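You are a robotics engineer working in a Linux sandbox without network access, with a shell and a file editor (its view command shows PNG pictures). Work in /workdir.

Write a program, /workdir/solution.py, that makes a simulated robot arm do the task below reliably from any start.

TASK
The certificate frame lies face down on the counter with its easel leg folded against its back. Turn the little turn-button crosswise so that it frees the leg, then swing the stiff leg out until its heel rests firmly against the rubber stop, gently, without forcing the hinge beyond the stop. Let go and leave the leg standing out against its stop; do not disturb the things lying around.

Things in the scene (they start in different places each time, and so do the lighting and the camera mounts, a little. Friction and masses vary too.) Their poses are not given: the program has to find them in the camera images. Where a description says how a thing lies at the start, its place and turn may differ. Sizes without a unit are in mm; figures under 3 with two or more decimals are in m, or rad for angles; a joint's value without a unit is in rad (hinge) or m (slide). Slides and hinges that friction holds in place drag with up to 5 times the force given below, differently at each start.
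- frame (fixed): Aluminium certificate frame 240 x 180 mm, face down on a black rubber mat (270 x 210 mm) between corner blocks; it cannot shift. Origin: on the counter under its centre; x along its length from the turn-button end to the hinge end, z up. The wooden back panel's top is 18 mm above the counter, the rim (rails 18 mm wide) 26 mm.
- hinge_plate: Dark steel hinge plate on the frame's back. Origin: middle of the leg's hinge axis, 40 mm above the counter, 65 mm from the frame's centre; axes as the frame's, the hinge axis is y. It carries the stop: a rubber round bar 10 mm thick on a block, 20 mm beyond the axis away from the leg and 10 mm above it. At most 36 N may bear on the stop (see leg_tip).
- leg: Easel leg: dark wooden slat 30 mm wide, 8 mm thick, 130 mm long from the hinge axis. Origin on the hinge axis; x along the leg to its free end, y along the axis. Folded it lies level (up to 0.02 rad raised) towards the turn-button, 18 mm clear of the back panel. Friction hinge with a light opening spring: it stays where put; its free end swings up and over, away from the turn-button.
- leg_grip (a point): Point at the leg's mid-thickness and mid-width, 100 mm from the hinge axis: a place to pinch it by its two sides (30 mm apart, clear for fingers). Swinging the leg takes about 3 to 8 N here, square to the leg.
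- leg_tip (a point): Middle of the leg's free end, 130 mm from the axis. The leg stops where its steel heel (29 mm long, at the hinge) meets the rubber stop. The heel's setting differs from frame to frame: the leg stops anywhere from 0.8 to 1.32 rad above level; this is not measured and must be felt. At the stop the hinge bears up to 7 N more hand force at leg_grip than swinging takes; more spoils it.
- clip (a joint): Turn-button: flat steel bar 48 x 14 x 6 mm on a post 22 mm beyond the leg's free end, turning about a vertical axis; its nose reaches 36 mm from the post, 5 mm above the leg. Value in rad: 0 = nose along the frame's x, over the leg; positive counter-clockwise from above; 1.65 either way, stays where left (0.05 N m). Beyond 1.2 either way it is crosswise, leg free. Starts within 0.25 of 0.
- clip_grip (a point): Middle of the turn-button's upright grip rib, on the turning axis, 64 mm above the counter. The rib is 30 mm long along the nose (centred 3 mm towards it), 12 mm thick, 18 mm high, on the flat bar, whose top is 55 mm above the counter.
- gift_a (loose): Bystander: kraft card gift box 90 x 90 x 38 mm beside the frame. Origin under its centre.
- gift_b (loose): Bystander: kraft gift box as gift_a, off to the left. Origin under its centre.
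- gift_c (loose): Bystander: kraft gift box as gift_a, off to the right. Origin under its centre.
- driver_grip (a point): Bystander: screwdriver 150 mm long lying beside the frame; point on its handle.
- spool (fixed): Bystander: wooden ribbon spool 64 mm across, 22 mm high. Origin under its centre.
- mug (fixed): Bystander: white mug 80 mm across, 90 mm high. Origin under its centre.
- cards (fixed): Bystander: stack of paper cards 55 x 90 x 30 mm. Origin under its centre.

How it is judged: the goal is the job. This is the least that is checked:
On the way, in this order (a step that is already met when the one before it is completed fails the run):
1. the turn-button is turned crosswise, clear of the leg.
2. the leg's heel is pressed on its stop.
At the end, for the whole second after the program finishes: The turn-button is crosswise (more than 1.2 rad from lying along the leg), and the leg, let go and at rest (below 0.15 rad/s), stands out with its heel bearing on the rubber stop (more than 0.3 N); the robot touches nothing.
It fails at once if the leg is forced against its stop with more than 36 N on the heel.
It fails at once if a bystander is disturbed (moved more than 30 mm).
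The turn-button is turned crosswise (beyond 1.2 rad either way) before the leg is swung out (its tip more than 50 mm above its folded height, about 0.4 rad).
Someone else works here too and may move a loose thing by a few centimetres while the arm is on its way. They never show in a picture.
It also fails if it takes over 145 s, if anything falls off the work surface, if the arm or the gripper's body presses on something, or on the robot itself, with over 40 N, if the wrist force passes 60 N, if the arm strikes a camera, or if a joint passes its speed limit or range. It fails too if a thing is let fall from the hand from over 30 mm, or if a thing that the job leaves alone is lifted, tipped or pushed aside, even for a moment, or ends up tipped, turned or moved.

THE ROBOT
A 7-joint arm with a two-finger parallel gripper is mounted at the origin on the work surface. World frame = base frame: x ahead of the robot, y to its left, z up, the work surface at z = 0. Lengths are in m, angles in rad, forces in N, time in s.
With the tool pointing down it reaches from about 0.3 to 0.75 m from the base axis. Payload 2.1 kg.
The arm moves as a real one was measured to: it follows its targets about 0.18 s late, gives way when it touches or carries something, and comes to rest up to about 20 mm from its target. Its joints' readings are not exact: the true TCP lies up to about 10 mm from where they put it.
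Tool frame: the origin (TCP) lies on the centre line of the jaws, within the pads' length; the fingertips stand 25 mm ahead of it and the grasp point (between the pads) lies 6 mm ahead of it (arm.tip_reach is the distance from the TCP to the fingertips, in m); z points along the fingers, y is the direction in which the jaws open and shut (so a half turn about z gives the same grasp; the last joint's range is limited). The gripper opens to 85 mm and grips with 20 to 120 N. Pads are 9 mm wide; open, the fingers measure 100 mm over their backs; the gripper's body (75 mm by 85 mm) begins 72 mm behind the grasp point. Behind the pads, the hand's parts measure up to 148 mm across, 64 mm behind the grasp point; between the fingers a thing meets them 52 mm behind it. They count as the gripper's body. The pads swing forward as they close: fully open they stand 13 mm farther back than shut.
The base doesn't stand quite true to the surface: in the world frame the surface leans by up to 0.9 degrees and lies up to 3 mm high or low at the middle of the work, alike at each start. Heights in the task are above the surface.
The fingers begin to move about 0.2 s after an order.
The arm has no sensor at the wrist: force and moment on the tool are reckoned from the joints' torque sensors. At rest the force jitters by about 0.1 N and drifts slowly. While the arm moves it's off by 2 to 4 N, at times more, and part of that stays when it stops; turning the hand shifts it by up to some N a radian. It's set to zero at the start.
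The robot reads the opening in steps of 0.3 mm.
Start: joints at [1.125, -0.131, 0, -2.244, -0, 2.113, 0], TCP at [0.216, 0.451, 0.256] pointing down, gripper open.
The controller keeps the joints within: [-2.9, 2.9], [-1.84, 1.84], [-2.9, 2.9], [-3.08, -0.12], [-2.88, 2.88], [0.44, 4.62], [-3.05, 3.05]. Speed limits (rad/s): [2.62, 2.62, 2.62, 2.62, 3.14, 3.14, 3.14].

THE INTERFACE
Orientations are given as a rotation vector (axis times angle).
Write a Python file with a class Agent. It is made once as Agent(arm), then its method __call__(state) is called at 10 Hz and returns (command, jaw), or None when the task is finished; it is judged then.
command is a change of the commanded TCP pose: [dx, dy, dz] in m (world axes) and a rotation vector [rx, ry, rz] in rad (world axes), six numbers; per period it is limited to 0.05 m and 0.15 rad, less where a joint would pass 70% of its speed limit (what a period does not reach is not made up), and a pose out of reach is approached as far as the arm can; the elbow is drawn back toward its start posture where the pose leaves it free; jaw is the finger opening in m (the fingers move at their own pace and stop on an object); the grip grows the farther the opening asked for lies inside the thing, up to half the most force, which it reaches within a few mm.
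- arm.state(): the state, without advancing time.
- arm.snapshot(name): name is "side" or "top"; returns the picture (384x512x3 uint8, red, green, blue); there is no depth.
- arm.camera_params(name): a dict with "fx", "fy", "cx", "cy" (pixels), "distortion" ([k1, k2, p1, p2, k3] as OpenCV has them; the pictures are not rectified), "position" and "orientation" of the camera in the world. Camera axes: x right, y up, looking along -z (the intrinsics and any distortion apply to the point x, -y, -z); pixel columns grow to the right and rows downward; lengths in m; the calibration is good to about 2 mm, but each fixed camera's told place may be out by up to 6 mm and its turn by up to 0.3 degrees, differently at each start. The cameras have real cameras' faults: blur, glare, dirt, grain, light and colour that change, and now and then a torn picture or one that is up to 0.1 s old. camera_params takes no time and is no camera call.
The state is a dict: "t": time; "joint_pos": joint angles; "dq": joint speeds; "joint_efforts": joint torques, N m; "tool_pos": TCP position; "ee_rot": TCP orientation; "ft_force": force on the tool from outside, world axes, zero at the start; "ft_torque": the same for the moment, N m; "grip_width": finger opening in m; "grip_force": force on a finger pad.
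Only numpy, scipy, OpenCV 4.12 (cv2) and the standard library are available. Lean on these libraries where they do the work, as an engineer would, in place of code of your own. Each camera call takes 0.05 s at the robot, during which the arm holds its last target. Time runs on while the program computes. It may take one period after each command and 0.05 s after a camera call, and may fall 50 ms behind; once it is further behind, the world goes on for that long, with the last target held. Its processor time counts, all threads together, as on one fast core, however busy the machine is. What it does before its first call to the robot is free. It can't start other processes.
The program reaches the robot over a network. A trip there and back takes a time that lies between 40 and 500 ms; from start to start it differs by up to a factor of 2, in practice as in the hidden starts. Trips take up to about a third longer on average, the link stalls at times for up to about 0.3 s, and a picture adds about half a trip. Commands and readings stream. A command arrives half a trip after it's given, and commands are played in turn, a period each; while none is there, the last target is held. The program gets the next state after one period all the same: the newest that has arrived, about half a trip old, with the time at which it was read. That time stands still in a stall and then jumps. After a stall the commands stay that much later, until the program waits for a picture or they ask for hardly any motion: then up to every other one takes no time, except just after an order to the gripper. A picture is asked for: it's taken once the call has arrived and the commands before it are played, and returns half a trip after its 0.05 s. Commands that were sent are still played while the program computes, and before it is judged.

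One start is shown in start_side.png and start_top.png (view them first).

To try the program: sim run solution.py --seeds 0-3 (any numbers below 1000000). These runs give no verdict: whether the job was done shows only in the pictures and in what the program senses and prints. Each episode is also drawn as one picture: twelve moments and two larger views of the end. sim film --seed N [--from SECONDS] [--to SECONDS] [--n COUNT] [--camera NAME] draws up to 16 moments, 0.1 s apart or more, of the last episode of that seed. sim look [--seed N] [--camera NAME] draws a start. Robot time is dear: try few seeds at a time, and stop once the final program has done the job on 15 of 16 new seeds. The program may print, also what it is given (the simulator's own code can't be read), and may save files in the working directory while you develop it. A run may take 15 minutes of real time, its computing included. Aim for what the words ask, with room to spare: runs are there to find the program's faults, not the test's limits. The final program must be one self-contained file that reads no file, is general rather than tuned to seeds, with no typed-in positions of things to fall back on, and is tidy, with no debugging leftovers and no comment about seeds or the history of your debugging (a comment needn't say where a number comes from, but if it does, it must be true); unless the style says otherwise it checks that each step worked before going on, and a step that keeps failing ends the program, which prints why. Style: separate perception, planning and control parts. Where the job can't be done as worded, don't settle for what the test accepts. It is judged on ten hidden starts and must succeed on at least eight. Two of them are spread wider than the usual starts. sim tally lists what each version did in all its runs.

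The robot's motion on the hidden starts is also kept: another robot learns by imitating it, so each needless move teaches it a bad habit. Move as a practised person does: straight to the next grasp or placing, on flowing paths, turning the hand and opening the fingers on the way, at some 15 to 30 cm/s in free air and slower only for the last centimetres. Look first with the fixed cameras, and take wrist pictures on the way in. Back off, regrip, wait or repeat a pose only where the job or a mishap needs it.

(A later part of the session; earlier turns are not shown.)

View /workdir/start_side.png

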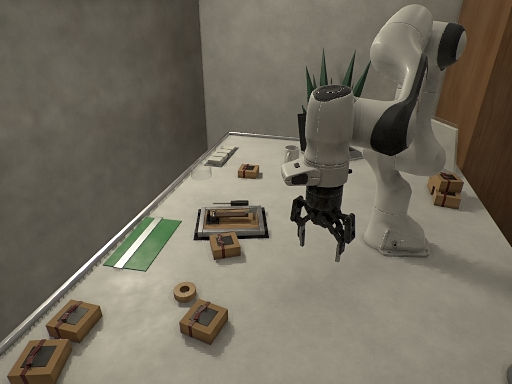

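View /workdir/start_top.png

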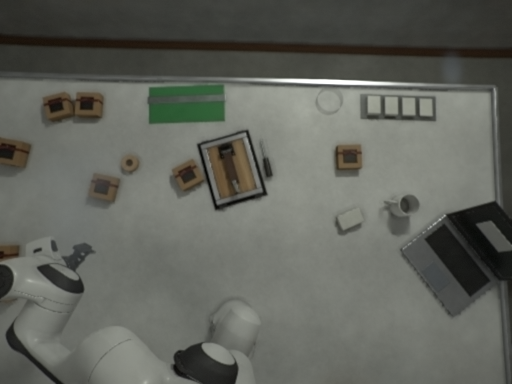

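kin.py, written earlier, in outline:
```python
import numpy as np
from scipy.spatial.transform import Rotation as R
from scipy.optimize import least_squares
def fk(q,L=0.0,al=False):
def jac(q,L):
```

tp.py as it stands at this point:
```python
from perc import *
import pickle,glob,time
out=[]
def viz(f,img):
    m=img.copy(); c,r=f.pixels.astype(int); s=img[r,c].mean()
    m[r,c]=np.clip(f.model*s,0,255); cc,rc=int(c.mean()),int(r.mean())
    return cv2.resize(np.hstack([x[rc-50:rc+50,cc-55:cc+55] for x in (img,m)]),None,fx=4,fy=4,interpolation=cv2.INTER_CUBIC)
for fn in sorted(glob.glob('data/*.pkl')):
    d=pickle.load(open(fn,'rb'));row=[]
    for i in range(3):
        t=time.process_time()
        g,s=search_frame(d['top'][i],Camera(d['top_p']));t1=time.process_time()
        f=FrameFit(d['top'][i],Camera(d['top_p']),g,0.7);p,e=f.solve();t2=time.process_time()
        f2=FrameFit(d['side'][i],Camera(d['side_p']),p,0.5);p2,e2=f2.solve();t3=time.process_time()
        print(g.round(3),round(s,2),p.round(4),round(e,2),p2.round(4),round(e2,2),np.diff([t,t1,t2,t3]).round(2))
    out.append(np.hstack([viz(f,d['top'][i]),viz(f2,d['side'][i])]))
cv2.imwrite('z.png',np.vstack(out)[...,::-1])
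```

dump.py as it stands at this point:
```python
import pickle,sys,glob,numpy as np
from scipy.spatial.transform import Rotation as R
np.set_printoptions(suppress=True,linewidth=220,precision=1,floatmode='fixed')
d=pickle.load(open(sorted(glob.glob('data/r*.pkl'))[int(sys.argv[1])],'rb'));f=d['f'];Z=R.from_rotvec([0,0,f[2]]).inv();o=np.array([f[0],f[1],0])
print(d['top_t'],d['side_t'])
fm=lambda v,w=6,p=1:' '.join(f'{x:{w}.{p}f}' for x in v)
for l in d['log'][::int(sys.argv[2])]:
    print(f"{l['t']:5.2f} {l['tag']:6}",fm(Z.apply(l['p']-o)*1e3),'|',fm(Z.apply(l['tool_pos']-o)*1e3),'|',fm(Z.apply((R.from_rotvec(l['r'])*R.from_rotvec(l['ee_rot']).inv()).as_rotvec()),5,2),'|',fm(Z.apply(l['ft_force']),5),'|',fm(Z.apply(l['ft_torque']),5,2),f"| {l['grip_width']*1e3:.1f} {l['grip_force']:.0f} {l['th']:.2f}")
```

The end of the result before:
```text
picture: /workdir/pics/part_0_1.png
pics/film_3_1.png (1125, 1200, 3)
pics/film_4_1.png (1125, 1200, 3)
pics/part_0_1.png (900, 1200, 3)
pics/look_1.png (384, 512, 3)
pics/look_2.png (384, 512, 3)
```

```bash
cd /workdir; cat > plot.py <<'E'
import cv2,numpy as np
def plot(panels,W=900,H=230):
    out=[];cols=[(200,0,0),(0,140,0),(0,0,220),(160,0,160),(0,140,200),(0,0,0)]
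    for t,ser in panels:
        im=np.full((H,W,3),255,np.uint8);v=np.concatenate([np.asarray(y,float) for y in ser.values()]);lo,hi=np.nanmin(v),np.nanmax(v)+1e-9
        X=lambda x:(50+(x-t[0])/(t[-1]-t[0])*(W-60));Y=lambda y:H-15-(y-lo)/(hi-lo)*(H-30)
        st=10**np.floor(np.log10(hi-lo));st=st/5 if (hi-lo)/st<2 else st/2 if (hi-lo)/st<4 else st
        for g in np.arange(np.ceil(lo/st)*st,hi,st):cv2.line(im,(50,int(Y(g))),(W,int(Y(g))),(220,)*3);cv2.putText(im,f'{g:.3g}' if abs(g)>1e-9 else '0',(2,int(Y(g))+4),0,.4,(0,0,0))
        for g in np.arange(np.ceil(t[0]),t[-1]):cv2.line(im,(int(X(g)),0),(int(X(g)),H-12),(220,)*3);cv2.putText(im,f'{g:.0f}',(int(X(g))-6,H-2),0,.35,(0,0,0))
        for i,(k,y) in enumerate(ser.items()):
            y=np.asarray(y,float);ok=np.isfinite(y)
            cv2.polylines(im,[np.c_[X(t),Y(y)][ok].astype(np.int32)],False,cols[i],1,cv2.LINE_AA);cv2.putText(im,k,(60+i*110,12),0,.45,cols[i])
        out.append(im)
    return np.vstack(out)
E
cat > an.py <<'E'
import pickle,sys,glob,numpy as np,cv2
from scipy.spatial.transform import Rotation as R
from plot import plot
import kin
d=pickle.load(open(sorted(glob.glob('data/r*.pkl'))[int(sys.argv[1])],'rb'));f=d['f'];Z=R.from_rotvec([0,0,f[2]]).inv();o=np.array([f[0],f[1],0])
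L=d['log'];i0=[l['tag'] for l in L].index('swing');L=L[i0-12:]
g=lambda k:np.array([l[k] for l in L]);t=g('t')
rot=Z*R.from_rotvec(g('ee_rot'));z=rot.apply([0,0,1]);tcp=Z.apply(g('tool_pos')-o);p=tcp+.012*z
F=Z.apply(g('ft_force'));T=Z.apply(g('ft_torque'));F0=F[:3].mean(0);T0=T[:3].mean(0);F=F-F0;T=T-T0
h=p[12]+[.09,0,0];q=p-h;th=np.arctan2(q[:,2],-q[:,0]);r=np.hypot(q[:,0],q[:,2])
ft=-(F[:,0]*np.sin(th)+F[:,2]*np.cos(th));fr=-F[:,0]*np.cos(th)+F[:,2]*np.sin(th)
ref=tcp-.2734*z;Tg=T+np.cross(ref-p,F);M=-(T+np.cross(ref-h,F))[:,1]
tilt=np.arctan2(-z[:,0],-z[:,2]);v=np.r_[0,0,0,(th[3:]-th[:-3])/(t[3:]-t[:-3]+1e-6)]
cv2.imwrite('z.png',plot([(t,{'ft':ft,'fr':fr,'M*10':M*10,'padT*10':Tg[:,1]*10}),(t,{'th':th,'cmd':g('th'),'tilt':tilt}),(t,{'v':np.clip(v,-.02,.1)}),(t,{'r':np.clip(r*1e3,80,100)}),(t,{f'q{i+1}':g('joint_pos')[:,i]-g('joint_pos')[0,i] for i in (1,3,5)}),(t,{f'tau{i+1}':g('joint_efforts')[:,i]-g('joint_efforts')[0,i] for i in (1,3,5)})],W=1400))
E
python3 an.py -1
```

View /workdir/z.png

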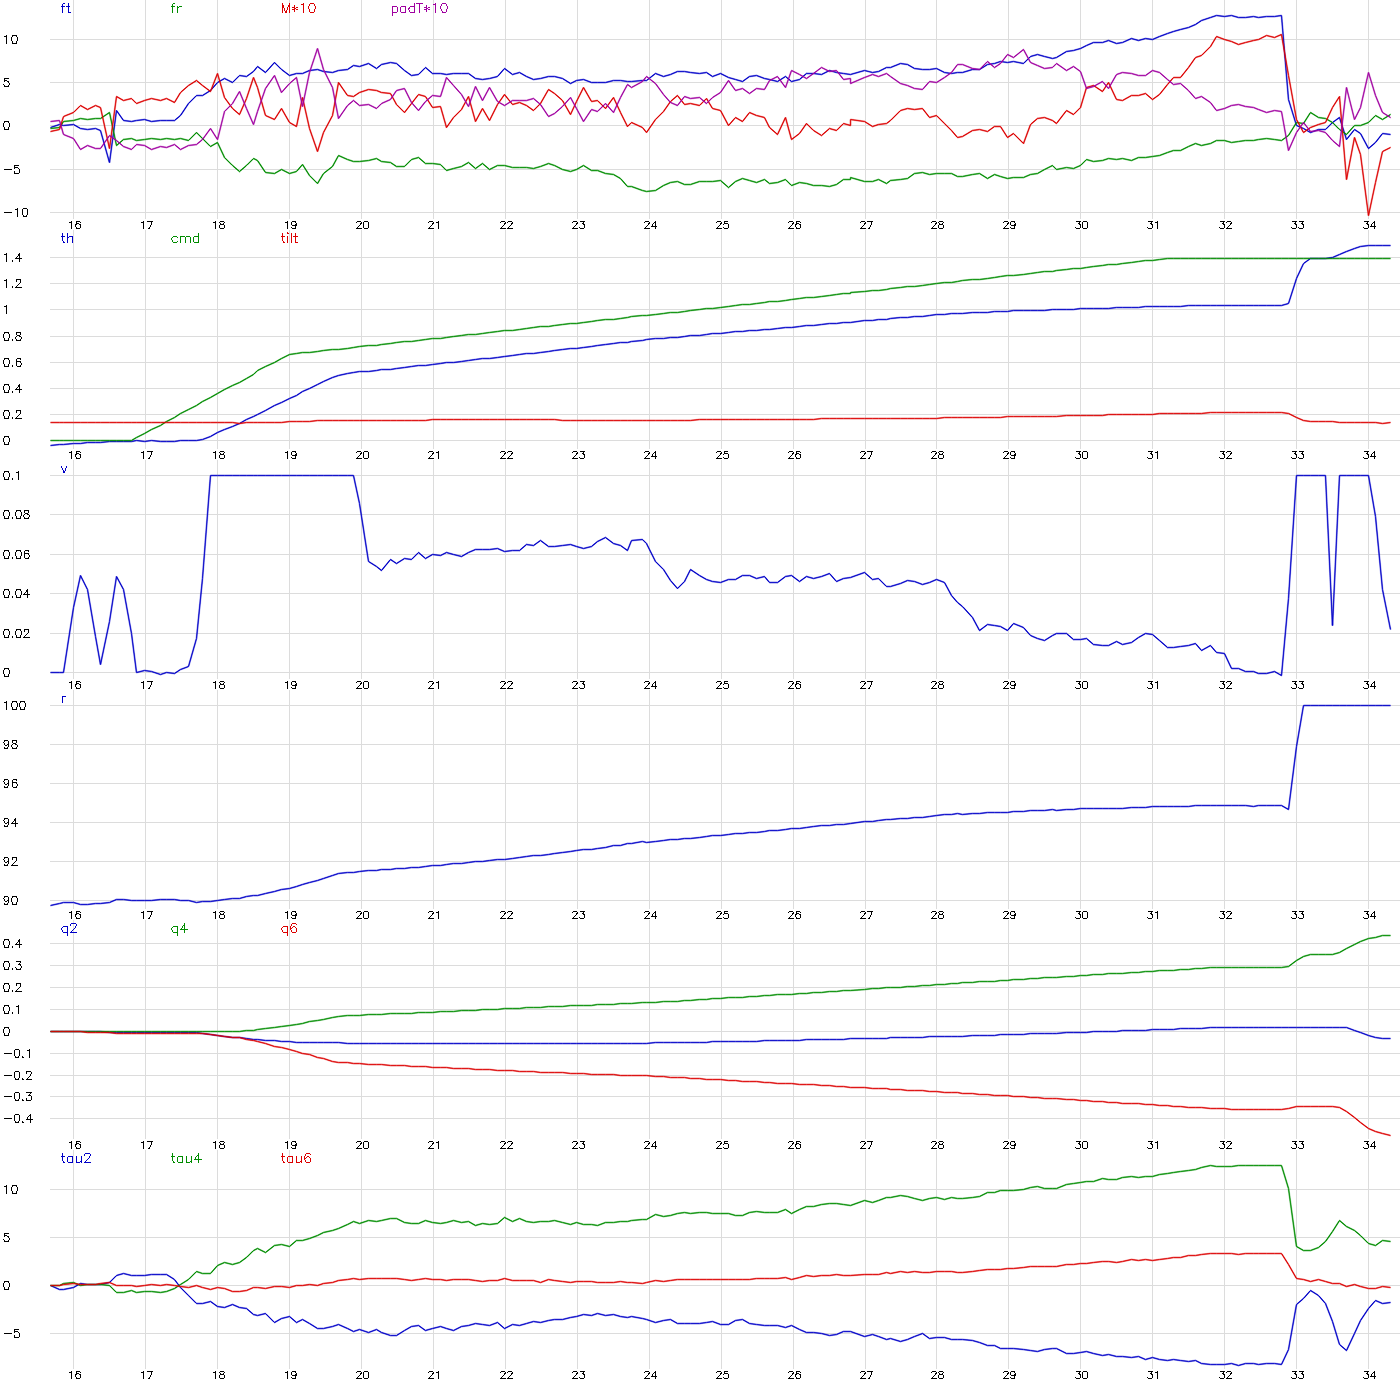

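```bash
cd /workdir; cat > solution.py <<'E'
"""Free a certificate frame's easel leg and swing it out against its stop.

Perception finds the frame with the two fixed cameras, planning lays out the
hand's poses and paths in the frame's axes, and control plays them and feels
for the stop.
"""
from collections import deque

import cv2
import numpy as np
from scipy.interpolate import BPoly
from scipy.optimize import least_squares
from scipy.spatial.transform import Rotation
from scipy.special import expit

PERIOD = 0.1
UP = np.array([0.0, 0.0, 1.0])


class StepFailed(Exception):
    """A step of the job did not work; the message says why."""


# ---------------------------------------------------------------------------
# Perception
# ---------------------------------------------------------------------------

# Boxes (x0, x1, y0, y1, z0, z1) in the frame's axes, in mm.
MAT = (-135, 135, -105, 105, 0, 2)
BODY = (-120, 120, -90, 90, 2, 26)
RAILS = [(-120, 120, -90, -72, 26, 26), (-120, 120, 72, 90, 26, 26),
         (-120, -102, -72, 72, 26, 26), (102, 120, -72, 72, 26, 26)]
OPENING = (-102, 102, -72, 72, 26, 26)
PANEL = (-102, 102, -72, 72, 18, 18)
PLATE = (45, 95, -26, 26, 18, 22)
STOP = (80, 92, -20, 20, 22, 55)
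LEG = (-65, 60, -15, 15, 36, 44)
BAR = (-99, -51, -7, 7, 49, 55)
RIB = (-99, -69, -6, 6, 55, 73)
SURROUNDINGS = (-155, 155, -125, 125, 0, 40)


class Camera:
    """Pinhole camera with lens distortion."""

    def __init__(self, params):
        self.matrix = np.array([[params["fx"], 0, params["cx"]],
                                [0, params["fy"], params["cy"]], [0, 0, 1.0]])
        self.distortion = np.asarray(params["distortion"], float)
        self.position = np.asarray(params["position"], float)
        to_world = Rotation.from_rotvec(params["orientation"]).as_matrix()
        self.from_world = np.diag([1.0, -1.0, -1.0]) @ to_world.T

    def project(self, points):
        local = (points - self.position) @ self.from_world.T
        zero = np.zeros(3)
        return cv2.projectPoints(local, zero, zero, self.matrix, self.distortion)[0][:, 0]

    def plan_view(self, image, corner, step, shape, height):
        """The image laid on a level plane: rows along world x, columns along world y."""
        grid = np.array([[0, step, corner[0]], [step, 0, corner[1]], [0, 0, height]])
        grid[:, 2] -= self.position
        maps = cv2.initUndistortRectifyMap(self.matrix, self.distortion,
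                                           np.linalg.inv(self.from_world @ grid),
                                           np.eye(3), shape[::-1], cv2.CV_32FC1)
        return cv2.remap(image, *maps, cv2.INTER_LINEAR, borderMode=cv2.BORDER_REPLICATE)


def box_corners(box, pose):
    """World corners of a model box for the frame pose (x, y, yaw)."""
    local = np.array([[x, y, z] for x in box[:2] for y in box[2:4] for z in box[4:]]) / 1000
    c, s = np.cos(pose[2]), np.sin(pose[2])
    return local @ np.array([[c, s, 0], [-s, c, 0], [0, 0, 1]]) + [pose[0], pose[1], 0]


class FrameSearch:
    """Coarse search of the arm's workspace, by template matching on brightness and warmth."""

    CORNER, STEP, SHAPE, HALF = (0.10, -0.68), 0.008, (106, 170), 21
    LOOKS = [(MAT, (-1.2, 0)), (BODY, (0, 0)), (PANEL, (-0.3, 1.1)),
             (PLATE, (-1.3, 0)), (STOP, (-1.3, 0)), (LEG, (-0.9, 0.6)), (BAR, (-0.2, 0))]

    def __init__(self):
        size, fine = 2 * self.HALF + 1, 4
        u, v = (np.indices((size * fine,) * 2) - (size * fine - 1) / 2) * self.STEP * 1000 / fine
        self.templates = {}
        for yaw in np.linspace(-np.pi, np.pi, 60, endpoint=False):
            x, y = u * np.cos(yaw) + v * np.sin(yaw), v * np.cos(yaw) - u * np.sin(yaw)
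            drawing = np.zeros(u.shape + (2,), np.float32)
            for box, look in self.LOOKS:
                drawing[(x > box[0]) & (x < box[1]) & (y > box[2]) & (y < box[3])] = look
            drawing = cv2.GaussianBlur(drawing, (0, 0), 2.5)
            self.templates[yaw] = cv2.resize(drawing, (size, size), interpolation=cv2.INTER_AREA)

    def find(self, image, camera):
        """The best-matching pose (x, y, yaw) and its correlation."""
        view = camera.plan_view(cv2.GaussianBlur(image, (0, 0), 0.7), self.CORNER, self.STEP, self.SHAPE, 0.02)
        view = np.log(view.astype(np.float32) + 10)
        view = np.dstack([view.mean(2), 2 * (view[..., 0] - view[..., 2])])
        view -= cv2.GaussianBlur(view, (0, 0), 8)
        matches = []
        for yaw, template in self.templates.items():
            _, score, _, (col, row) = cv2.minMaxLoc(cv2.matchTemplate(view, template, cv2.TM_CCOEFF_NORMED))
            matches.append((score, row, col, yaw))
        score, row, col, yaw = max(matches)
        x, y = self.CORNER + (np.array([row, col]) + self.HALF) * self.STEP
        return np.array([x, y, yaw]), score


class FrameFit:
    """Fits a drawing of the frame to one picture; the parts' colours are free."""

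    def __init__(self, image, camera, guess, edge_blur):
        self.camera, self.guess, self.edge_blur = camera, guess, edge_blur
        outline = camera.project(box_corners(SURROUNDINGS, guess))
        mask = np.zeros(image.shape[:2], np.uint8)
        cv2.fillConvexPoly(mask, cv2.convexHull(outline.round().astype(np.int32)), 1)
        rows, cols = np.nonzero(mask)
        rows, cols = rows[::2], cols[::2]
        self.pixels = np.array([cols, rows], np.float32)
        self.colours = cv2.GaussianBlur(image, (0, 0), 0.6)[rows, cols] / 255
        self.weights = np.ones((len(rows), 1))

    def coverage(self, box, pose):
        """How much of each pixel the box covers."""
        hull = cv2.convexHull(self.camera.project(box_corners(box, pose)).astype(np.float32))[:, 0]
        edges = np.roll(hull, -1, 0) - hull
        normals = edges[:, ::-1] * np.float32([-1, 1]) / np.linalg.norm(edges, axis=1, keepdims=True)
        inside = normals @ self.pixels - (normals * hull).sum(1, keepdims=True)
        return expit(inside.min(0) / self.edge_blur)

    def residuals(self, pose):
        mat, body, opening, panel, *rails = (self.coverage(b, pose) for b in (MAT, BODY, OPENING, PANEL, *RAILS))
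        counter = (1 - body) * (1 - mat)
        shading = counter * (self.pixels - self.pixels.mean(1, keepdims=True)) / 50
        layers = np.array([counter, *shading, (1 - body) * mat, body, *rails, opening, opening * panel])
        for box in (PLATE, STOP, LEG, BAR, RIB):
            cover = self.coverage(box, pose)
            layers = np.vstack([layers * (1 - cover), cover])
        basis = layers.T.astype(float)
        weighted = basis * self.weights
        paint = np.linalg.solve(weighted.T @ basis + 1e-3 * np.eye(len(layers)), weighted.T @ self.colours)
        return basis @ paint - self.colours

    def solve(self):
        """The fitted pose; glare and things in the way are weighted down."""
        pose, units = self.guess, np.array([1.0, 1.0, 8.0])
        for _ in range(2):
            error = np.linalg.norm(self.residuals(pose), axis=1, keepdims=True)
            self.weights = 1 / (1 + (error / (2.5 * np.median(error) + 1e-6)) ** 2)
            root, origin = np.sqrt(self.weights), pose - units
            fit = least_squares(lambda p: (root * self.residuals(origin + p * units)).ravel(),
                                np.ones(3), diff_step=2e-4, max_nfev=4, xtol=1e-4)
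            pose = origin + fit.x * units
        return pose


def locate_frame(arm, search):
    """The frame's pose (x, y, yaw) from the top camera, checked and refined with the side camera."""
    top, side = (Camera(arm.camera_params(name)) for name in ("top", "side"))
    seen = []
    for _ in range(3):
        picture = arm.snapshot("top")
        guess, score = search.find(picture, top)
        if score < 0.35:
            continue
        pose = FrameFit(picture, top, guess, 0.7).solve()
        gap = FrameFit(arm.snapshot("side"), side, pose, 0.5).solve() - pose
        # The side camera measures well across its line of sight, poorly along it.
        sight = pose[:2] - side.position[:2]
        sight /= np.linalg.norm(sight)
        along = gap[:2] @ sight
        across = gap[:2] - along * sight
        if np.linalg.norm(across) < 0.02 and abs(along) < 0.035 and abs(gap[2]) < 0.04:
            return pose + np.r_[0.5 * across + 0.2 * along * sight, 0.3 * gap[2]]
        if any(np.allclose(pose, earlier, atol=[0.003, 0.003, 0.02], rtol=0) for earlier in seen):
            return pose
        seen.append(pose)
    raise StepFailed("the frame was not found in the pictures")


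class StopFeeler:
    """Recognises the stop: the leg falls behind the hand's steady advance and the force rises."""

    PACE = 0.6          # share of the advance below which the leg counts as held back
    SHORTFALL = 0.022   # rad by which it must fall behind that pace
    FORCE_RISE = 1.0    # N that confirm it
    FORCE_LIMIT = 4.0   # N that end the push in any case

    def __init__(self):
        self.forces = deque(maxlen=10)
        self.angle = None
        self.shortfall = 0.0
        self.free_angle = self.free_force = None
        self.rise = 0.0

    def update(self, advance, angle, force):
        """Takes one reading, with the advance ordered for it; True once the heel is pressed home."""
        if self.angle is not None:
            self.shortfall = max(0.0, self.shortfall + self.PACE * advance - (angle - self.angle))
        self.angle = angle
        self.forces.append(force)
        if self.shortfall == 0:
            self.free_angle, self.free_force = angle, np.mean(self.forces)
        self.rise = np.mean(list(self.forces)[-3:]) - self.free_force
        held = self.shortfall / self.SHORTFALL
        return (held > 1 and self.rise > self.FORCE_RISE) or held > 1.6 or (held > 0.4 and self.rise > self.FORCE_LIMIT)


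# ---------------------------------------------------------------------------
# Planning (in the frame's axes)
# ---------------------------------------------------------------------------

RIB_GRASP = np.array([-0.084, 0.0, 0.083])   # TCP with the fingertips just above the flat bar
BUTTON_TURN = 1.52
HINGE = np.array([0.065, 0.0, 0.040])
GRIP_RADIUS = 0.100
PINCH_AHEAD = 0.011                          # from the TCP to where the pads hold the leg
WRIST_BEHIND = 0.285                         # from there back to the wrist
SHOULDER = np.array([0.0, 0.0, 0.333])
WRIST_REACH = 0.755


def hand_rotation(turn=0.0, tilt=0.0):
    """Fingers down and jaws across the frame, turned about z and with the wrist tilted towards +x."""
    return Rotation.from_euler("ZYX", [turn, tilt, np.pi])


def along_leg(angle):
    return np.array([-np.cos(angle), 0.0, np.sin(angle)])


def opening_direction(angle):
    return np.array([np.sin(angle), 0.0, np.cos(angle)])


class Plan:
    """The choices that depend on where the frame lies."""

    def __init__(self, pose):
        self.origin = np.array([pose[0], pose[1], 0.0])
        self.axes = Rotation.from_rotvec(pose[2] * UP)
        # Turn the button the way that brings the last joint towards the middle of its range.
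        self.button_turn = np.copysign(BUTTON_TURN, np.arctan2(pose[1], pose[0]) - pose[2])
        # The leg pivots between the pads, most easily when square to them:
        # lean the hand the way it opens, as far as the arm's reach allows.
        farthest = HINGE + GRIP_RADIUS * along_leg(np.pi / 2)
        for tilt in np.linspace(0.35, -0.25, 13):
            self.leg_rotation = hand_rotation(tilt=tilt)
            wrist = self.origin + self.axes.apply(farthest - self.leg_rotation.apply(WRIST_BEHIND * UP))
            if np.linalg.norm(wrist - SHOULDER) < WRIST_REACH:
                break

    def leg_grasp(self, angle, sideways):
        """TCP position that puts the pads on the leg's sides."""
        pinch = HINGE + GRIP_RADIUS * along_leg(angle) + [0.0, sideways, 0.0]
        return pinch - self.leg_rotation.apply(PINCH_AHEAD * UP)


def timed_path(points, start_rotation, end_rotation, turn_span=(0.0, 1.0), landing=0.04):
    """One pose a period along a Bezier curve, turning on the way and slowing for the landing."""
    speed, turn_speed = 0.28, 1.3
    u = np.linspace(0, 1, 200)
    curve = BPoly(np.array(points)[:, None, :], [0, 1])(u)
    steps = np.linalg.norm(np.diff(curve, axis=0), axis=1)
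    remaining = np.cumsum(steps[::-1])[::-1]
    turn = (end_rotation * start_rotation.inv()).as_rotvec()
    turned = np.interp(u, turn_span, [0, 1])
    durations = np.maximum(steps / np.minimum(speed, landing + 2.5 * remaining),
                           np.diff(turned) * np.linalg.norm(turn) / turn_speed)
    times = np.r_[0, np.cumsum(durations + 1e-6)]
    easing = np.array([1, 2, 2, 1]) / 6
    ticks = np.arange(-2 * PERIOD, times[-1] + 4 * PERIOD, PERIOD)
    track = np.column_stack([np.convolve(np.interp(ticks, times, values), easing, "valid")
                             for values in (*curve.T, turned)])
    return [(row[:3], Rotation.from_rotvec(row[3] * turn) * start_rotation) for row in track]


# ---------------------------------------------------------------------------
# Control
# ---------------------------------------------------------------------------

class Hand:
    """Drives the hand in the frame's axes. Its moves are generators of one command a period."""

    DELAY = 6          # periods from an order to the reading that shows its effect
    BUMP_FORCE = 25.0

    def __init__(self, plan, state):
        self.plan = plan
        self.read(state)
        self.goal = self.target = self.position
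        self.goal_rotation = self.rotation
        self.jaw = self.width
        self.trim = np.zeros(3)
        self.history = deque([(self.goal, self.target)] * (self.DELAY + 3), maxlen=self.DELAY + 3)

    def read(self, state):
        to_frame = self.plan.axes.inv()
        self.time = state["t"]
        self.position = to_frame.apply(state["tool_pos"] - self.plan.origin)
        self.rotation = to_frame * Rotation.from_rotvec(state["ee_rot"])
        self.force = to_frame.apply(state["ft_force"])
        self.width, self.grip = state["grip_width"], state["grip_force"]

    @property
    def pinch(self):
        return self.position + self.rotation.apply(PINCH_AHEAD * UP)

    def command(self, goal=None, rotation=None):
        """The command that makes this pose the goal; without one, the goal is held."""
        goal = self.goal if goal is None else goal
        rotation = self.goal_rotation if rotation is None else rotation
        target = goal + self.trim
        change = self.plan.axes.apply([target - self.target, (rotation * self.goal_rotation.inv()).as_rotvec()])
        self.goal, self.goal_rotation, self.target = goal, rotation, target
        self.history.append((goal, target))
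        return change.ravel(), self.jaw

    def update_trim(self):
        """Makes up for the arm's resting error, across the direction of travel, where delay does not matter."""
        travel = self.history[5][0] - self.history[0][0]
        distance = np.linalg.norm(travel)
        error = self.history[-self.DELAY][1] - self.position - self.trim
        if distance > 0.0015:
            error -= travel * (travel @ error) / distance ** 2
        if distance < 0.06:
            self.trim = np.clip(self.trim + 0.25 * error, -0.02, 0.02)

    def move(self, *points, rotation=None, trimmed=False, **timing):
        """Moves along a curve drawn by the points and ending on the last; stops on a hard bump."""
        rotation = self.goal_rotation if rotation is None else rotation
        start_force = np.linalg.norm(self.force)
        for pose in timed_path([self.goal, *points], self.goal_rotation, rotation, **timing):
            if np.linalg.norm(self.force) > start_force + self.BUMP_FORCE:
                raise StepFailed("the hand bumped into something")
            if trimmed:
                self.update_trim()
            yield self.command(*pose)

    def wait_until(self, done, timeout):
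        for _ in range(round(timeout / PERIOD)):
            if done():
                return True
            yield self.command()
        return done()

    def grasp(self, jaw):
        """Closes softly, letting the thing centre the hand; True if something is held."""
        for self.jaw in np.linspace(self.jaw, jaw, 7)[1:]:
            self.update_trim()
            yield self.command()
        held = yield from self.wait_until(lambda: self.grip > 8 and self.width < jaw + 0.016, 2.0)
        yield self.command()
        return held

    def yield_to_contact(self):
        """Takes the place where the hand is as its goal, so that it stops pulling on what it holds."""
        self.goal, self.trim = self.position, np.zeros(3)

    def release(self, jaw):
        self.jaw = jaw
        for _ in range(3):
            yield self.command()


class Job:
    """The steps of the task, each checked before the next."""

    OPEN = 0.070
    LEG_JAW = 0.0285
    SWING_STEP, FEEL_STEP = 0.05, 0.007   # rad a period
    FEEL_FROM, FEEL_TO = 0.66, 1.55

    def __init__(self, hand, plan):
        self.hand, self.plan = hand, plan
        self.sideways = 0.0    # where the frame's centre line is found by touch
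        self.leg_angle = 0.0

    def run(self):
        yield from self.grasp_button()
        yield from self.turn_button()
        yield from self.grasp_leg()
        yield from self.swing_leg()
        yield from self.let_go()

    def grasp_button(self):
        hand = self.hand
        hand.jaw = self.OPEN
        grasp = RIB_GRASP
        yield from hand.move(grasp + 0.17 * UP, grasp + 0.14 * UP, grasp + 0.08 * UP, grasp,
                             rotation=hand_rotation(), turn_span=(0, 0.55), trimmed=True)
        if not (yield from hand.grasp(0.0)):
            raise StepFailed("missed the button")

    def turn_button(self):
        hand = self.hand
        hand.yield_to_contact()
        width = hand.width
        yield from hand.move(hand.goal, rotation=hand_rotation(self.plan.button_turn))
        turned = yield from hand.wait_until(lambda: abs(hand.rotation.as_euler("ZYX")[0]) > 1.35, 2.0)
        self.sideways = hand.position[1]
        if not turned or abs(hand.width - width) > 0.002:
            raise StepFailed("the button did not turn")
        yield from hand.release(self.OPEN)

    def grasp_leg(self):
        hand = self.hand
        grasp = self.plan.leg_grasp(self.leg_angle, self.sideways)
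        yield from hand.move(hand.goal + 0.06 * UP, grasp + 0.11 * UP, grasp + 0.08 * UP, grasp,
                             rotation=self.plan.leg_rotation, turn_span=(0.1, 0.6), trimmed=True)
        yield from self.dev()
        if not (yield from hand.grasp(self.LEG_JAW)):
            raise StepFailed("missed the leg")

    def dev(self):
        yield from ()

    def swing_leg(self):
        hand = self.hand
        hand.yield_to_contact()
        radius = HINGE[0] - hand.pinch[0]
        hinge = hand.pinch - radius * along_leg(self.leg_angle)
        centre = hand.position - radius * along_leg(self.leg_angle)
        unloaded = hand.force
        ordered = self.leg_angle
        steps = deque([0.0] * hand.DELAY, maxlen=hand.DELAY)
        feeler = self.feeler = StopFeeler()
        step, feeling = 0.0, False
        while True:
            arm = hand.pinch - hinge
            self.leg_angle = np.arctan2(arm[2], -arm[0])
            force = (unloaded - hand.force) @ opening_direction(self.leg_angle)
            if hand.grip < 3:
                raise StepFailed("the leg slipped")
            if force > 22 or self.leg_angle > self.FEEL_TO:
                raise StepFailed("no stop")
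            feeling = feeling or self.leg_angle + sum(steps) > self.FEEL_FROM - 0.08
            if self.leg_angle > self.FEEL_FROM and feeler.update(self.FEEL_STEP, self.leg_angle, force):
                break
            step = max(self.FEEL_STEP, step * 0.6) if feeling else min(self.SWING_STEP, step + 0.02)
            steps.append(step)
            self.ordered = ordered = ordered + step
            yield hand.command(centre + radius * along_leg(ordered))
        print("stop", feeler.free_angle, self.leg_angle, feeler.rise, feeler.shortfall)

    def let_go(self):
        hand = self.hand
        yield from hand.wait_until(lambda: False, 0.5)
        yield from hand.release(self.OPEN)
        yield from hand.move(hand.goal + 0.07 * UP, landing=0.1)
        yield from hand.wait_until(lambda: False, 0.5)


class Agent:
    def __init__(self, arm):
        self.arm = arm
        self.search = FrameSearch()
        self.hand = self.steps = None

    def __call__(self, state):
        try:
            if self.steps is None:
                plan = Plan(locate_frame(self.arm, self.search))
                self.hand = Hand(plan, state)
                self.job = Job(self.hand, plan)
                self.steps = self.job.run()
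            self.hand.read(state)
            return next(self.steps, None)
        except StepFailed as failure:
            print("Stopped:", failure)
            return None
E
cat > dev_tail.py <<'E'


import pickle, time
TOUCH=True
_Agent=Agent
class Spy:
    def __init__(s,arm,d): s.arm=arm; s.d=d
    def camera_params(s,n): s.d[n+'_p']=s.arm.camera_params(n); return s.d[n+'_p']
    def snapshot(s,n):
        im=s.arm.snapshot(n); s.d.setdefault(n,[]).append(im); s.d[n+'_t']=s.arm.state()['t']; return im
    def state(s): return s.arm.state()
def _dev(self):
    h=self.hand
    if not TOUCH: return
    g=h.goal
    yield from h.wait_until(lambda:False,.6)
    z=[]
    while h.goal[2]>.005 and not(len(z)>14 and abs(z[-1]-z[-4])<.0004):
        yield h.command(h.goal-.0012*UP); z.append(h.position[2])
    print('touch z %.1f tilt %.2f'%(h.position[2]*1e3,h.rotation.as_euler('ZYX')[1]))
    yield from h.move(g+.015*UP); yield from h.move(g); yield from h.wait_until(lambda:False,.3)
if hasattr(Job,'dev'): Job.dev=_dev
class Agent(_Agent):
    def __init__(s,arm):
        s.d={'log':[]}; super().__init__(Spy(arm,s.d))
    def __call__(s,st):
        c=super().__call__(st)
        if s.hand is not None:
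            h=s.hand;P=h.plan;g=s.steps;names=[]
            while g is not None and hasattr(g,'gi_code'): names.append(g.gi_code.co_name);g=g.gi_yieldfrom
            tag=([n for n in names if '_' in n and n.split('_')[1] in('leg','button','go')]+['end'])[0]
            s.d['f']=np.r_[P.origin[:2],P.axes.as_rotvec()[2]]
            s.d['log'].append(dict(st,tag='swing' if tag=='swing_leg' else tag,sub=names[-1],p=P.axes.apply(h.target)+P.origin,r=(P.axes*h.goal_rotation).as_rotvec(),jaw=h.jaw,goal=h.goal,th=0))
        if c is None:
            s.arm.snapshot('side')
            fn='data/r%d.pkl'%(time.time()*1000); pickle.dump(s.d,open(fn,'wb')); print(fn,s.d.get('f'))
        return c
E
cat > tp.py <<'E'
from solution import *
import pickle,glob,time
d=pickle.load(open(sorted(glob.glob('data/1*.pkl'))[1],'rb'));S=FrameSearch();top=Camera(d['top_p'])
for s in range(40):
    im=cv2.imread(f'looks/top_{s}.png')[...,::-1].copy();t=time.process_time()
    g,sc=S.find(im,top);t1=time.process_time();p=FrameFit(im,top,g,.7).solve();t2=time.process_time()
    p2=FrameFit(im,top,p,.7).solve()
    print(s,g.round(3),round(sc,2),p.round(4),((p2-p)*1e3).round(1),round(t1-t,2),round(t2-t1,2),Plan(p).leg_rotation.as_euler('ZYX')[1].round(2))
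E
OMP_NUM_THREADS=1 python3 tp.py
```

```text
0 [0.516 0.192 0.628] 0.58 [0.5155 0.1929 0.6546] [0.  0.  4.4] 0.86 0.28 0.35
1 [0.556 0.072 0.   ] 0.73 [ 0.5594  0.0728 -0.0291] [ 0.5  0.1 -1.9] 0.88 0.28 0.35
2 [ 0.572 -0.04  -0.419] 0.7 [ 0.5744 -0.0409 -0.4382] [ 0.2  0.  -3. ] 0.88 0.27 0.35
3 [ 0.54  -0.08  -0.209] 0.73 [ 0.5408 -0.08   -0.2119] [ 0.1  0.  -0.5] 0.92 0.17 0.35
4 [0.532 0.12  0.105] 0.66 [0.5343 0.1194 0.1283] [ 0.1 -0.1  2.1] 0.73 0.2 0.35
5 [ 0.564  0.152 -0.105] 0.62 [ 0.5654  0.1491 -0.0638] [-0.  -0.1  4. ] 0.67 0.19 0.35
6 [ 0.516  0.048 -0.314] 0.7 [ 0.518   0.051  -0.3043] [0.  0.1 0.8] 0.69 0.17 0.35
7 [ 0.588  0.072 -0.314] 0.62 [ 0.5864  0.0712 -0.291 ] [-0.2 -0.1  3.1] 0.69 0.19 0.35
8 [0.54  0.104 0.524] 0.58 [0.5436 0.1091 0.4949] [ 0.6  0.7 -3.9] 0.69 0.21 0.35
9 [ 0.524 -0.008  0.524] 0.68 [ 0.5212 -0.0109  0.5222] [-0.3 -0.3 -0.4] 0.74 0.25 0.35
10 [ 0.548 -0.064  0.209] 0.7 [ 0.5473 -0.0611  0.2432] [-0.   0.2  2.9] 0.76 0.19 0.35
11 [ 0.572  0.072 -0.105] 0.72 [ 0.5773  0.0719 -0.1159] [ 0.4  0.4 -3.4] 0.71 0.23 0.35
12 [ 0.54   0.016 -0.209] 0.73 [ 0.5393  0.0184 -0.2176] [0.  0.3 0.1] 0.75 0.25 0.35
13 [0.66  0.064 0.   ] 0.67 [ 0.6599  0.067  -0.0423] [ 0.2  0.2 -2.7] 0.72 0.18 0.05
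14 [ 0.508 -0.136  0.   ] 0.69 [ 0.5072 -0.1355 -0.0366] [-0.1  0.1 -3.5] 0.72 0.19 0.35
15 [ 0.476  0.096 -0.419] 0.64 [ 0.4757  0.099  -0.4343] [-0.2  0.6 -6. ] 0.69 0.2 0.35
16 [ 0.62  -0.168  0.   ] 0.68 [ 0.6179 -0.1658  0.03  ] [-0.1  0.1  1.1] 0.68 0.18 0.15
17 [ 0.508  0.    -0.314] 0.64 [ 5.085e-01  5.000e-04 -3.459e-01] [ 0.   0.1 -5.1] 0.66 0.18 0.35
18 [ 0.508 -0.056 -0.942] 0.64 [ 0.5048 -0.0522 -0.9479] [-0.4  0.3 -1.9] 0.68 0.2 0.35
19 [ 0.476  0.184 -0.209] 0.67 [ 0.4753  0.1864 -0.2285] [-0.1  0.6 -4.8] 0.84 0.27 0.35
20 [ 0.572 -0.08   0.105] 0.68 [ 0.5722 -0.0807  0.143 ] [ 0.2 -0.2  8. ] 0.86 0.27 0.35
21 [ 0.572  0.128 -0.628] 0.6 [ 0.5695  0.1278 -0.6242] [-0.7  0.2  1.1] 0.88 0.28 0.35
22 [ 0.636 -0.208  0.314] 0.64 [ 0.6356 -0.2059  0.3412] [0.1 0.1 1.1] 0.88 0.28 0.1
23 [ 0.636 -0.088 -0.105] 0.53 [ 0.6388 -0.085  -0.1476] [ 0.1  0.1 -3.7] 0.86 0.29 0.1
24 [ 0.508 -0.12  -0.524] 0.65 [ 0.5056 -0.12   -0.4936] [-0.3  0.1  3.5] 0.77 0.22 0.35
25 [ 0.596 -0.16   0.209] 0.64 [ 0.598  -0.1594  0.1706] [ 0.2  0.  -7. ] 0.78 0.23 0.25
26 [ 0.508 -0.184 -0.314] 0.74 [ 0.5107 -0.1857 -0.3198] [ 0.5 -0.2  0.9] 0.76 0.22 0.35
27 [ 0.652 -0.12   0.   ] 0.64 [ 0.6506 -0.1191 -0.0087] [-0.2  0.3 -3.9] 0.75 0.21 0.05
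28 [ 0.572  0.104 -0.314] 0.61 [ 0.5692  0.1057 -0.3363] [-0.8  0.3 -4.8] 0.91 0.25 0.35
29 [ 0.58  -0.072  0.   ] 0.62 [ 0.5831 -0.0741  0.0423] [ 0.1 -0.1  2.3] 0.81 0.23 0.35
30 [ 0.604 -0.096 -0.209] 0.7 [ 0.6073 -0.0925 -0.2326] [ 0.1  0.1 -0.2] 0.75 0.21 0.25
31 [ 0.524 -0.16  -0.105] 0.76 [ 0.5245 -0.163  -0.1143] [ 0.1 -0.2 -1.1] 0.81 0.24 0.35
32 [ 0.588 -0.072 -0.209] 0.64 [ 0.5882 -0.0716 -0.2505] [ 0.1 -0.  -2.7] 0.83 0.25 0.3
33 [ 0.572 -0.08  -0.209] 0.69 [ 0.574  -0.0787 -0.1817] [0.1 0.  0.4] 0.85 0.24 0.35
34 [0.5   0.016 0.105] 0.66 [0.4982 0.0185 0.1426] [-0.2  0.2  6.1] 0.85 0.26 0.35
35 [0.5   0.056 0.419] 0.75 [0.5003 0.0561 0.405 ] [-0.1 -0.  -1.4] 0.82 0.16 0.35
36 [0.58  0.088 0.105] 0.64 [0.5836 0.0857 0.1199] [ 0.5 -0.1  0.2] 0.68 0.19 0.3
37 [0.532 0.136 0.628] 0.51 [0.5283 0.1334 0.6655] [-0.3 -0.   3.9] 0.64 0.17 0.35
38 [ 0.58  -0.096  0.105] 0.65 [ 0.5786 -0.0949  0.0889] [-0.3  0.3 -4.2] 0.66 0.22 0.35
39 [0.492 0.112 0.209] 0.6 [0.496  0.1128 0.2208] [ 0.2 -0.1  2. ] 0.82 0.19 0.35
```

```bash
cd /workdir; sed -i 's/for _ in range(2):/for _ in range(3):/' solution.py; cat solution.py dev_tail.py > dev.py; sim run dev.py --seeds 0,18,22
cat > an.py <<'E'
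import pickle,sys,glob,numpy as np,cv2
from scipy.spatial.transform import Rotation as R
from plot import plot
ims=[]
for a in sys.argv[1:]:
    d=pickle.load(open(sorted(glob.glob('data/r*.pkl'))[int(a)],'rb'));f=d['f'];Z=R.from_rotvec([0,0,f[2]]).inv();o=np.array([f[0],f[1],0])
    L=d['log'];i0=[l['tag'] for l in L].index('swing');L=L[i0-12:]
    g=lambda k:np.array([l[k] for l in L]);t=g('t')
    rot=Z*R.from_rotvec(g('ee_rot'));z=rot.apply([0,0,1]);tcp=Z.apply(g('tool_pos')-o);p=tcp+.011*z
    F=Z.apply(g('ft_force'));T=Z.apply(g('ft_torque'));F0=F[:3].mean(0);T0=T[:3].mean(0);F=F-F0;T=T-T0
    h=p[12].copy();h[0]=.065;q=p-h;th=np.arctan2(q[:,2],-q[:,0]);r=np.hypot(q[:,0],q[:,2])
    ft=-(F[:,0]*np.sin(th)+F[:,2]*np.cos(th));fr=-F[:,0]*np.cos(th)+F[:,2]*np.sin(th)
    ref=tcp-.2734*z;Tg=T+np.cross(ref-p,F);M=-(T+np.cross(ref-h,F))[:,1]
    tilt=np.arctan2(-z[:,0],-z[:,2]);v=np.r_[0,0,(th[2:]-th[:-2])/(t[2:]-t[:-2]+1e-6)]
    ims.append(plot([(t,{'ft':ft,'fr':fr,'M*10':M*10,'padT*10':Tg[:,1]*10,'fy':F[:,1]}),(t,{'th':th,'tilt':tilt,'grip/100':g('grip_force')/100}),(t,{'v':np.clip(v,-.02,.12)}),(t,{'r':np.clip(r*1e3,r[12]*1e3-6,r[12]*1e3+8)}),(t,{f'q{i+1}':np.clip(np.gradient(g('joint_pos')[:,i])*10,-.05,.05) for i in (0,1,2,3,4,5)})],W=640))
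cv2.imwrite('z.png',np.hstack(ims))
E
python3 an.py -3 -2 -1
```

View /workdir/z.png

```text
seed 0: ran (30.74 s, 0.79 s of it while the program computed)
  peaks (forces smoothed over 0.04 s; joint_speed as a share of its limit): {'wrist_N': 12.34, 'joint_speed': 0.41}
  printed:
    touch z 44.3 tilt 0.35
    stop 1.139502630945428 1.1749580295104436 2.9137540225056107 0.023344601434984315
    data/r1799217659570.pkl [0.51453015 0.20825823 0.65675481]
seed 18: ran (31.74 s, 0.36 s of it while the program computed)
  peaks (forces smoothed over 0.04 s; joint_speed as a share of its limit): {'wrist_N': 13.57, 'joint_speed': 0.42}
  printed:
    touch z 42.0 tilt 0.35
    stop 1.083943237623127 1.120377804658821 3.6118349620960135 0.022365432964305956
    data/r1799217655525.pkl [ 0.49207363 -0.04398255 -0.984969  ]
seed 22: ran (29.07 s, 0.53 s of it while the program computed)
  peaks (forces smoothed over 0.04 s; joint_speed as a share of its limit): {'wrist_N': 10.74, 'joint_speed': 0.41}
  printed:
    touch z 45.4 tilt 0.21
    stop 0.9008441801323573 0.9406142009664726 2.1000722695083844 0.023229979165884693
    data/r1799217654354.pkl [ 0.61153441 -0.19371519  0.33102073]
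seed 0 drawn, picture: /workdir/pics/film_7_0.png
seed 18 drawn, picture: /workdir/pics/film_7_18.png
seed 22 drawn, picture: /workdir/pics/film_7_22.png
3 run
```

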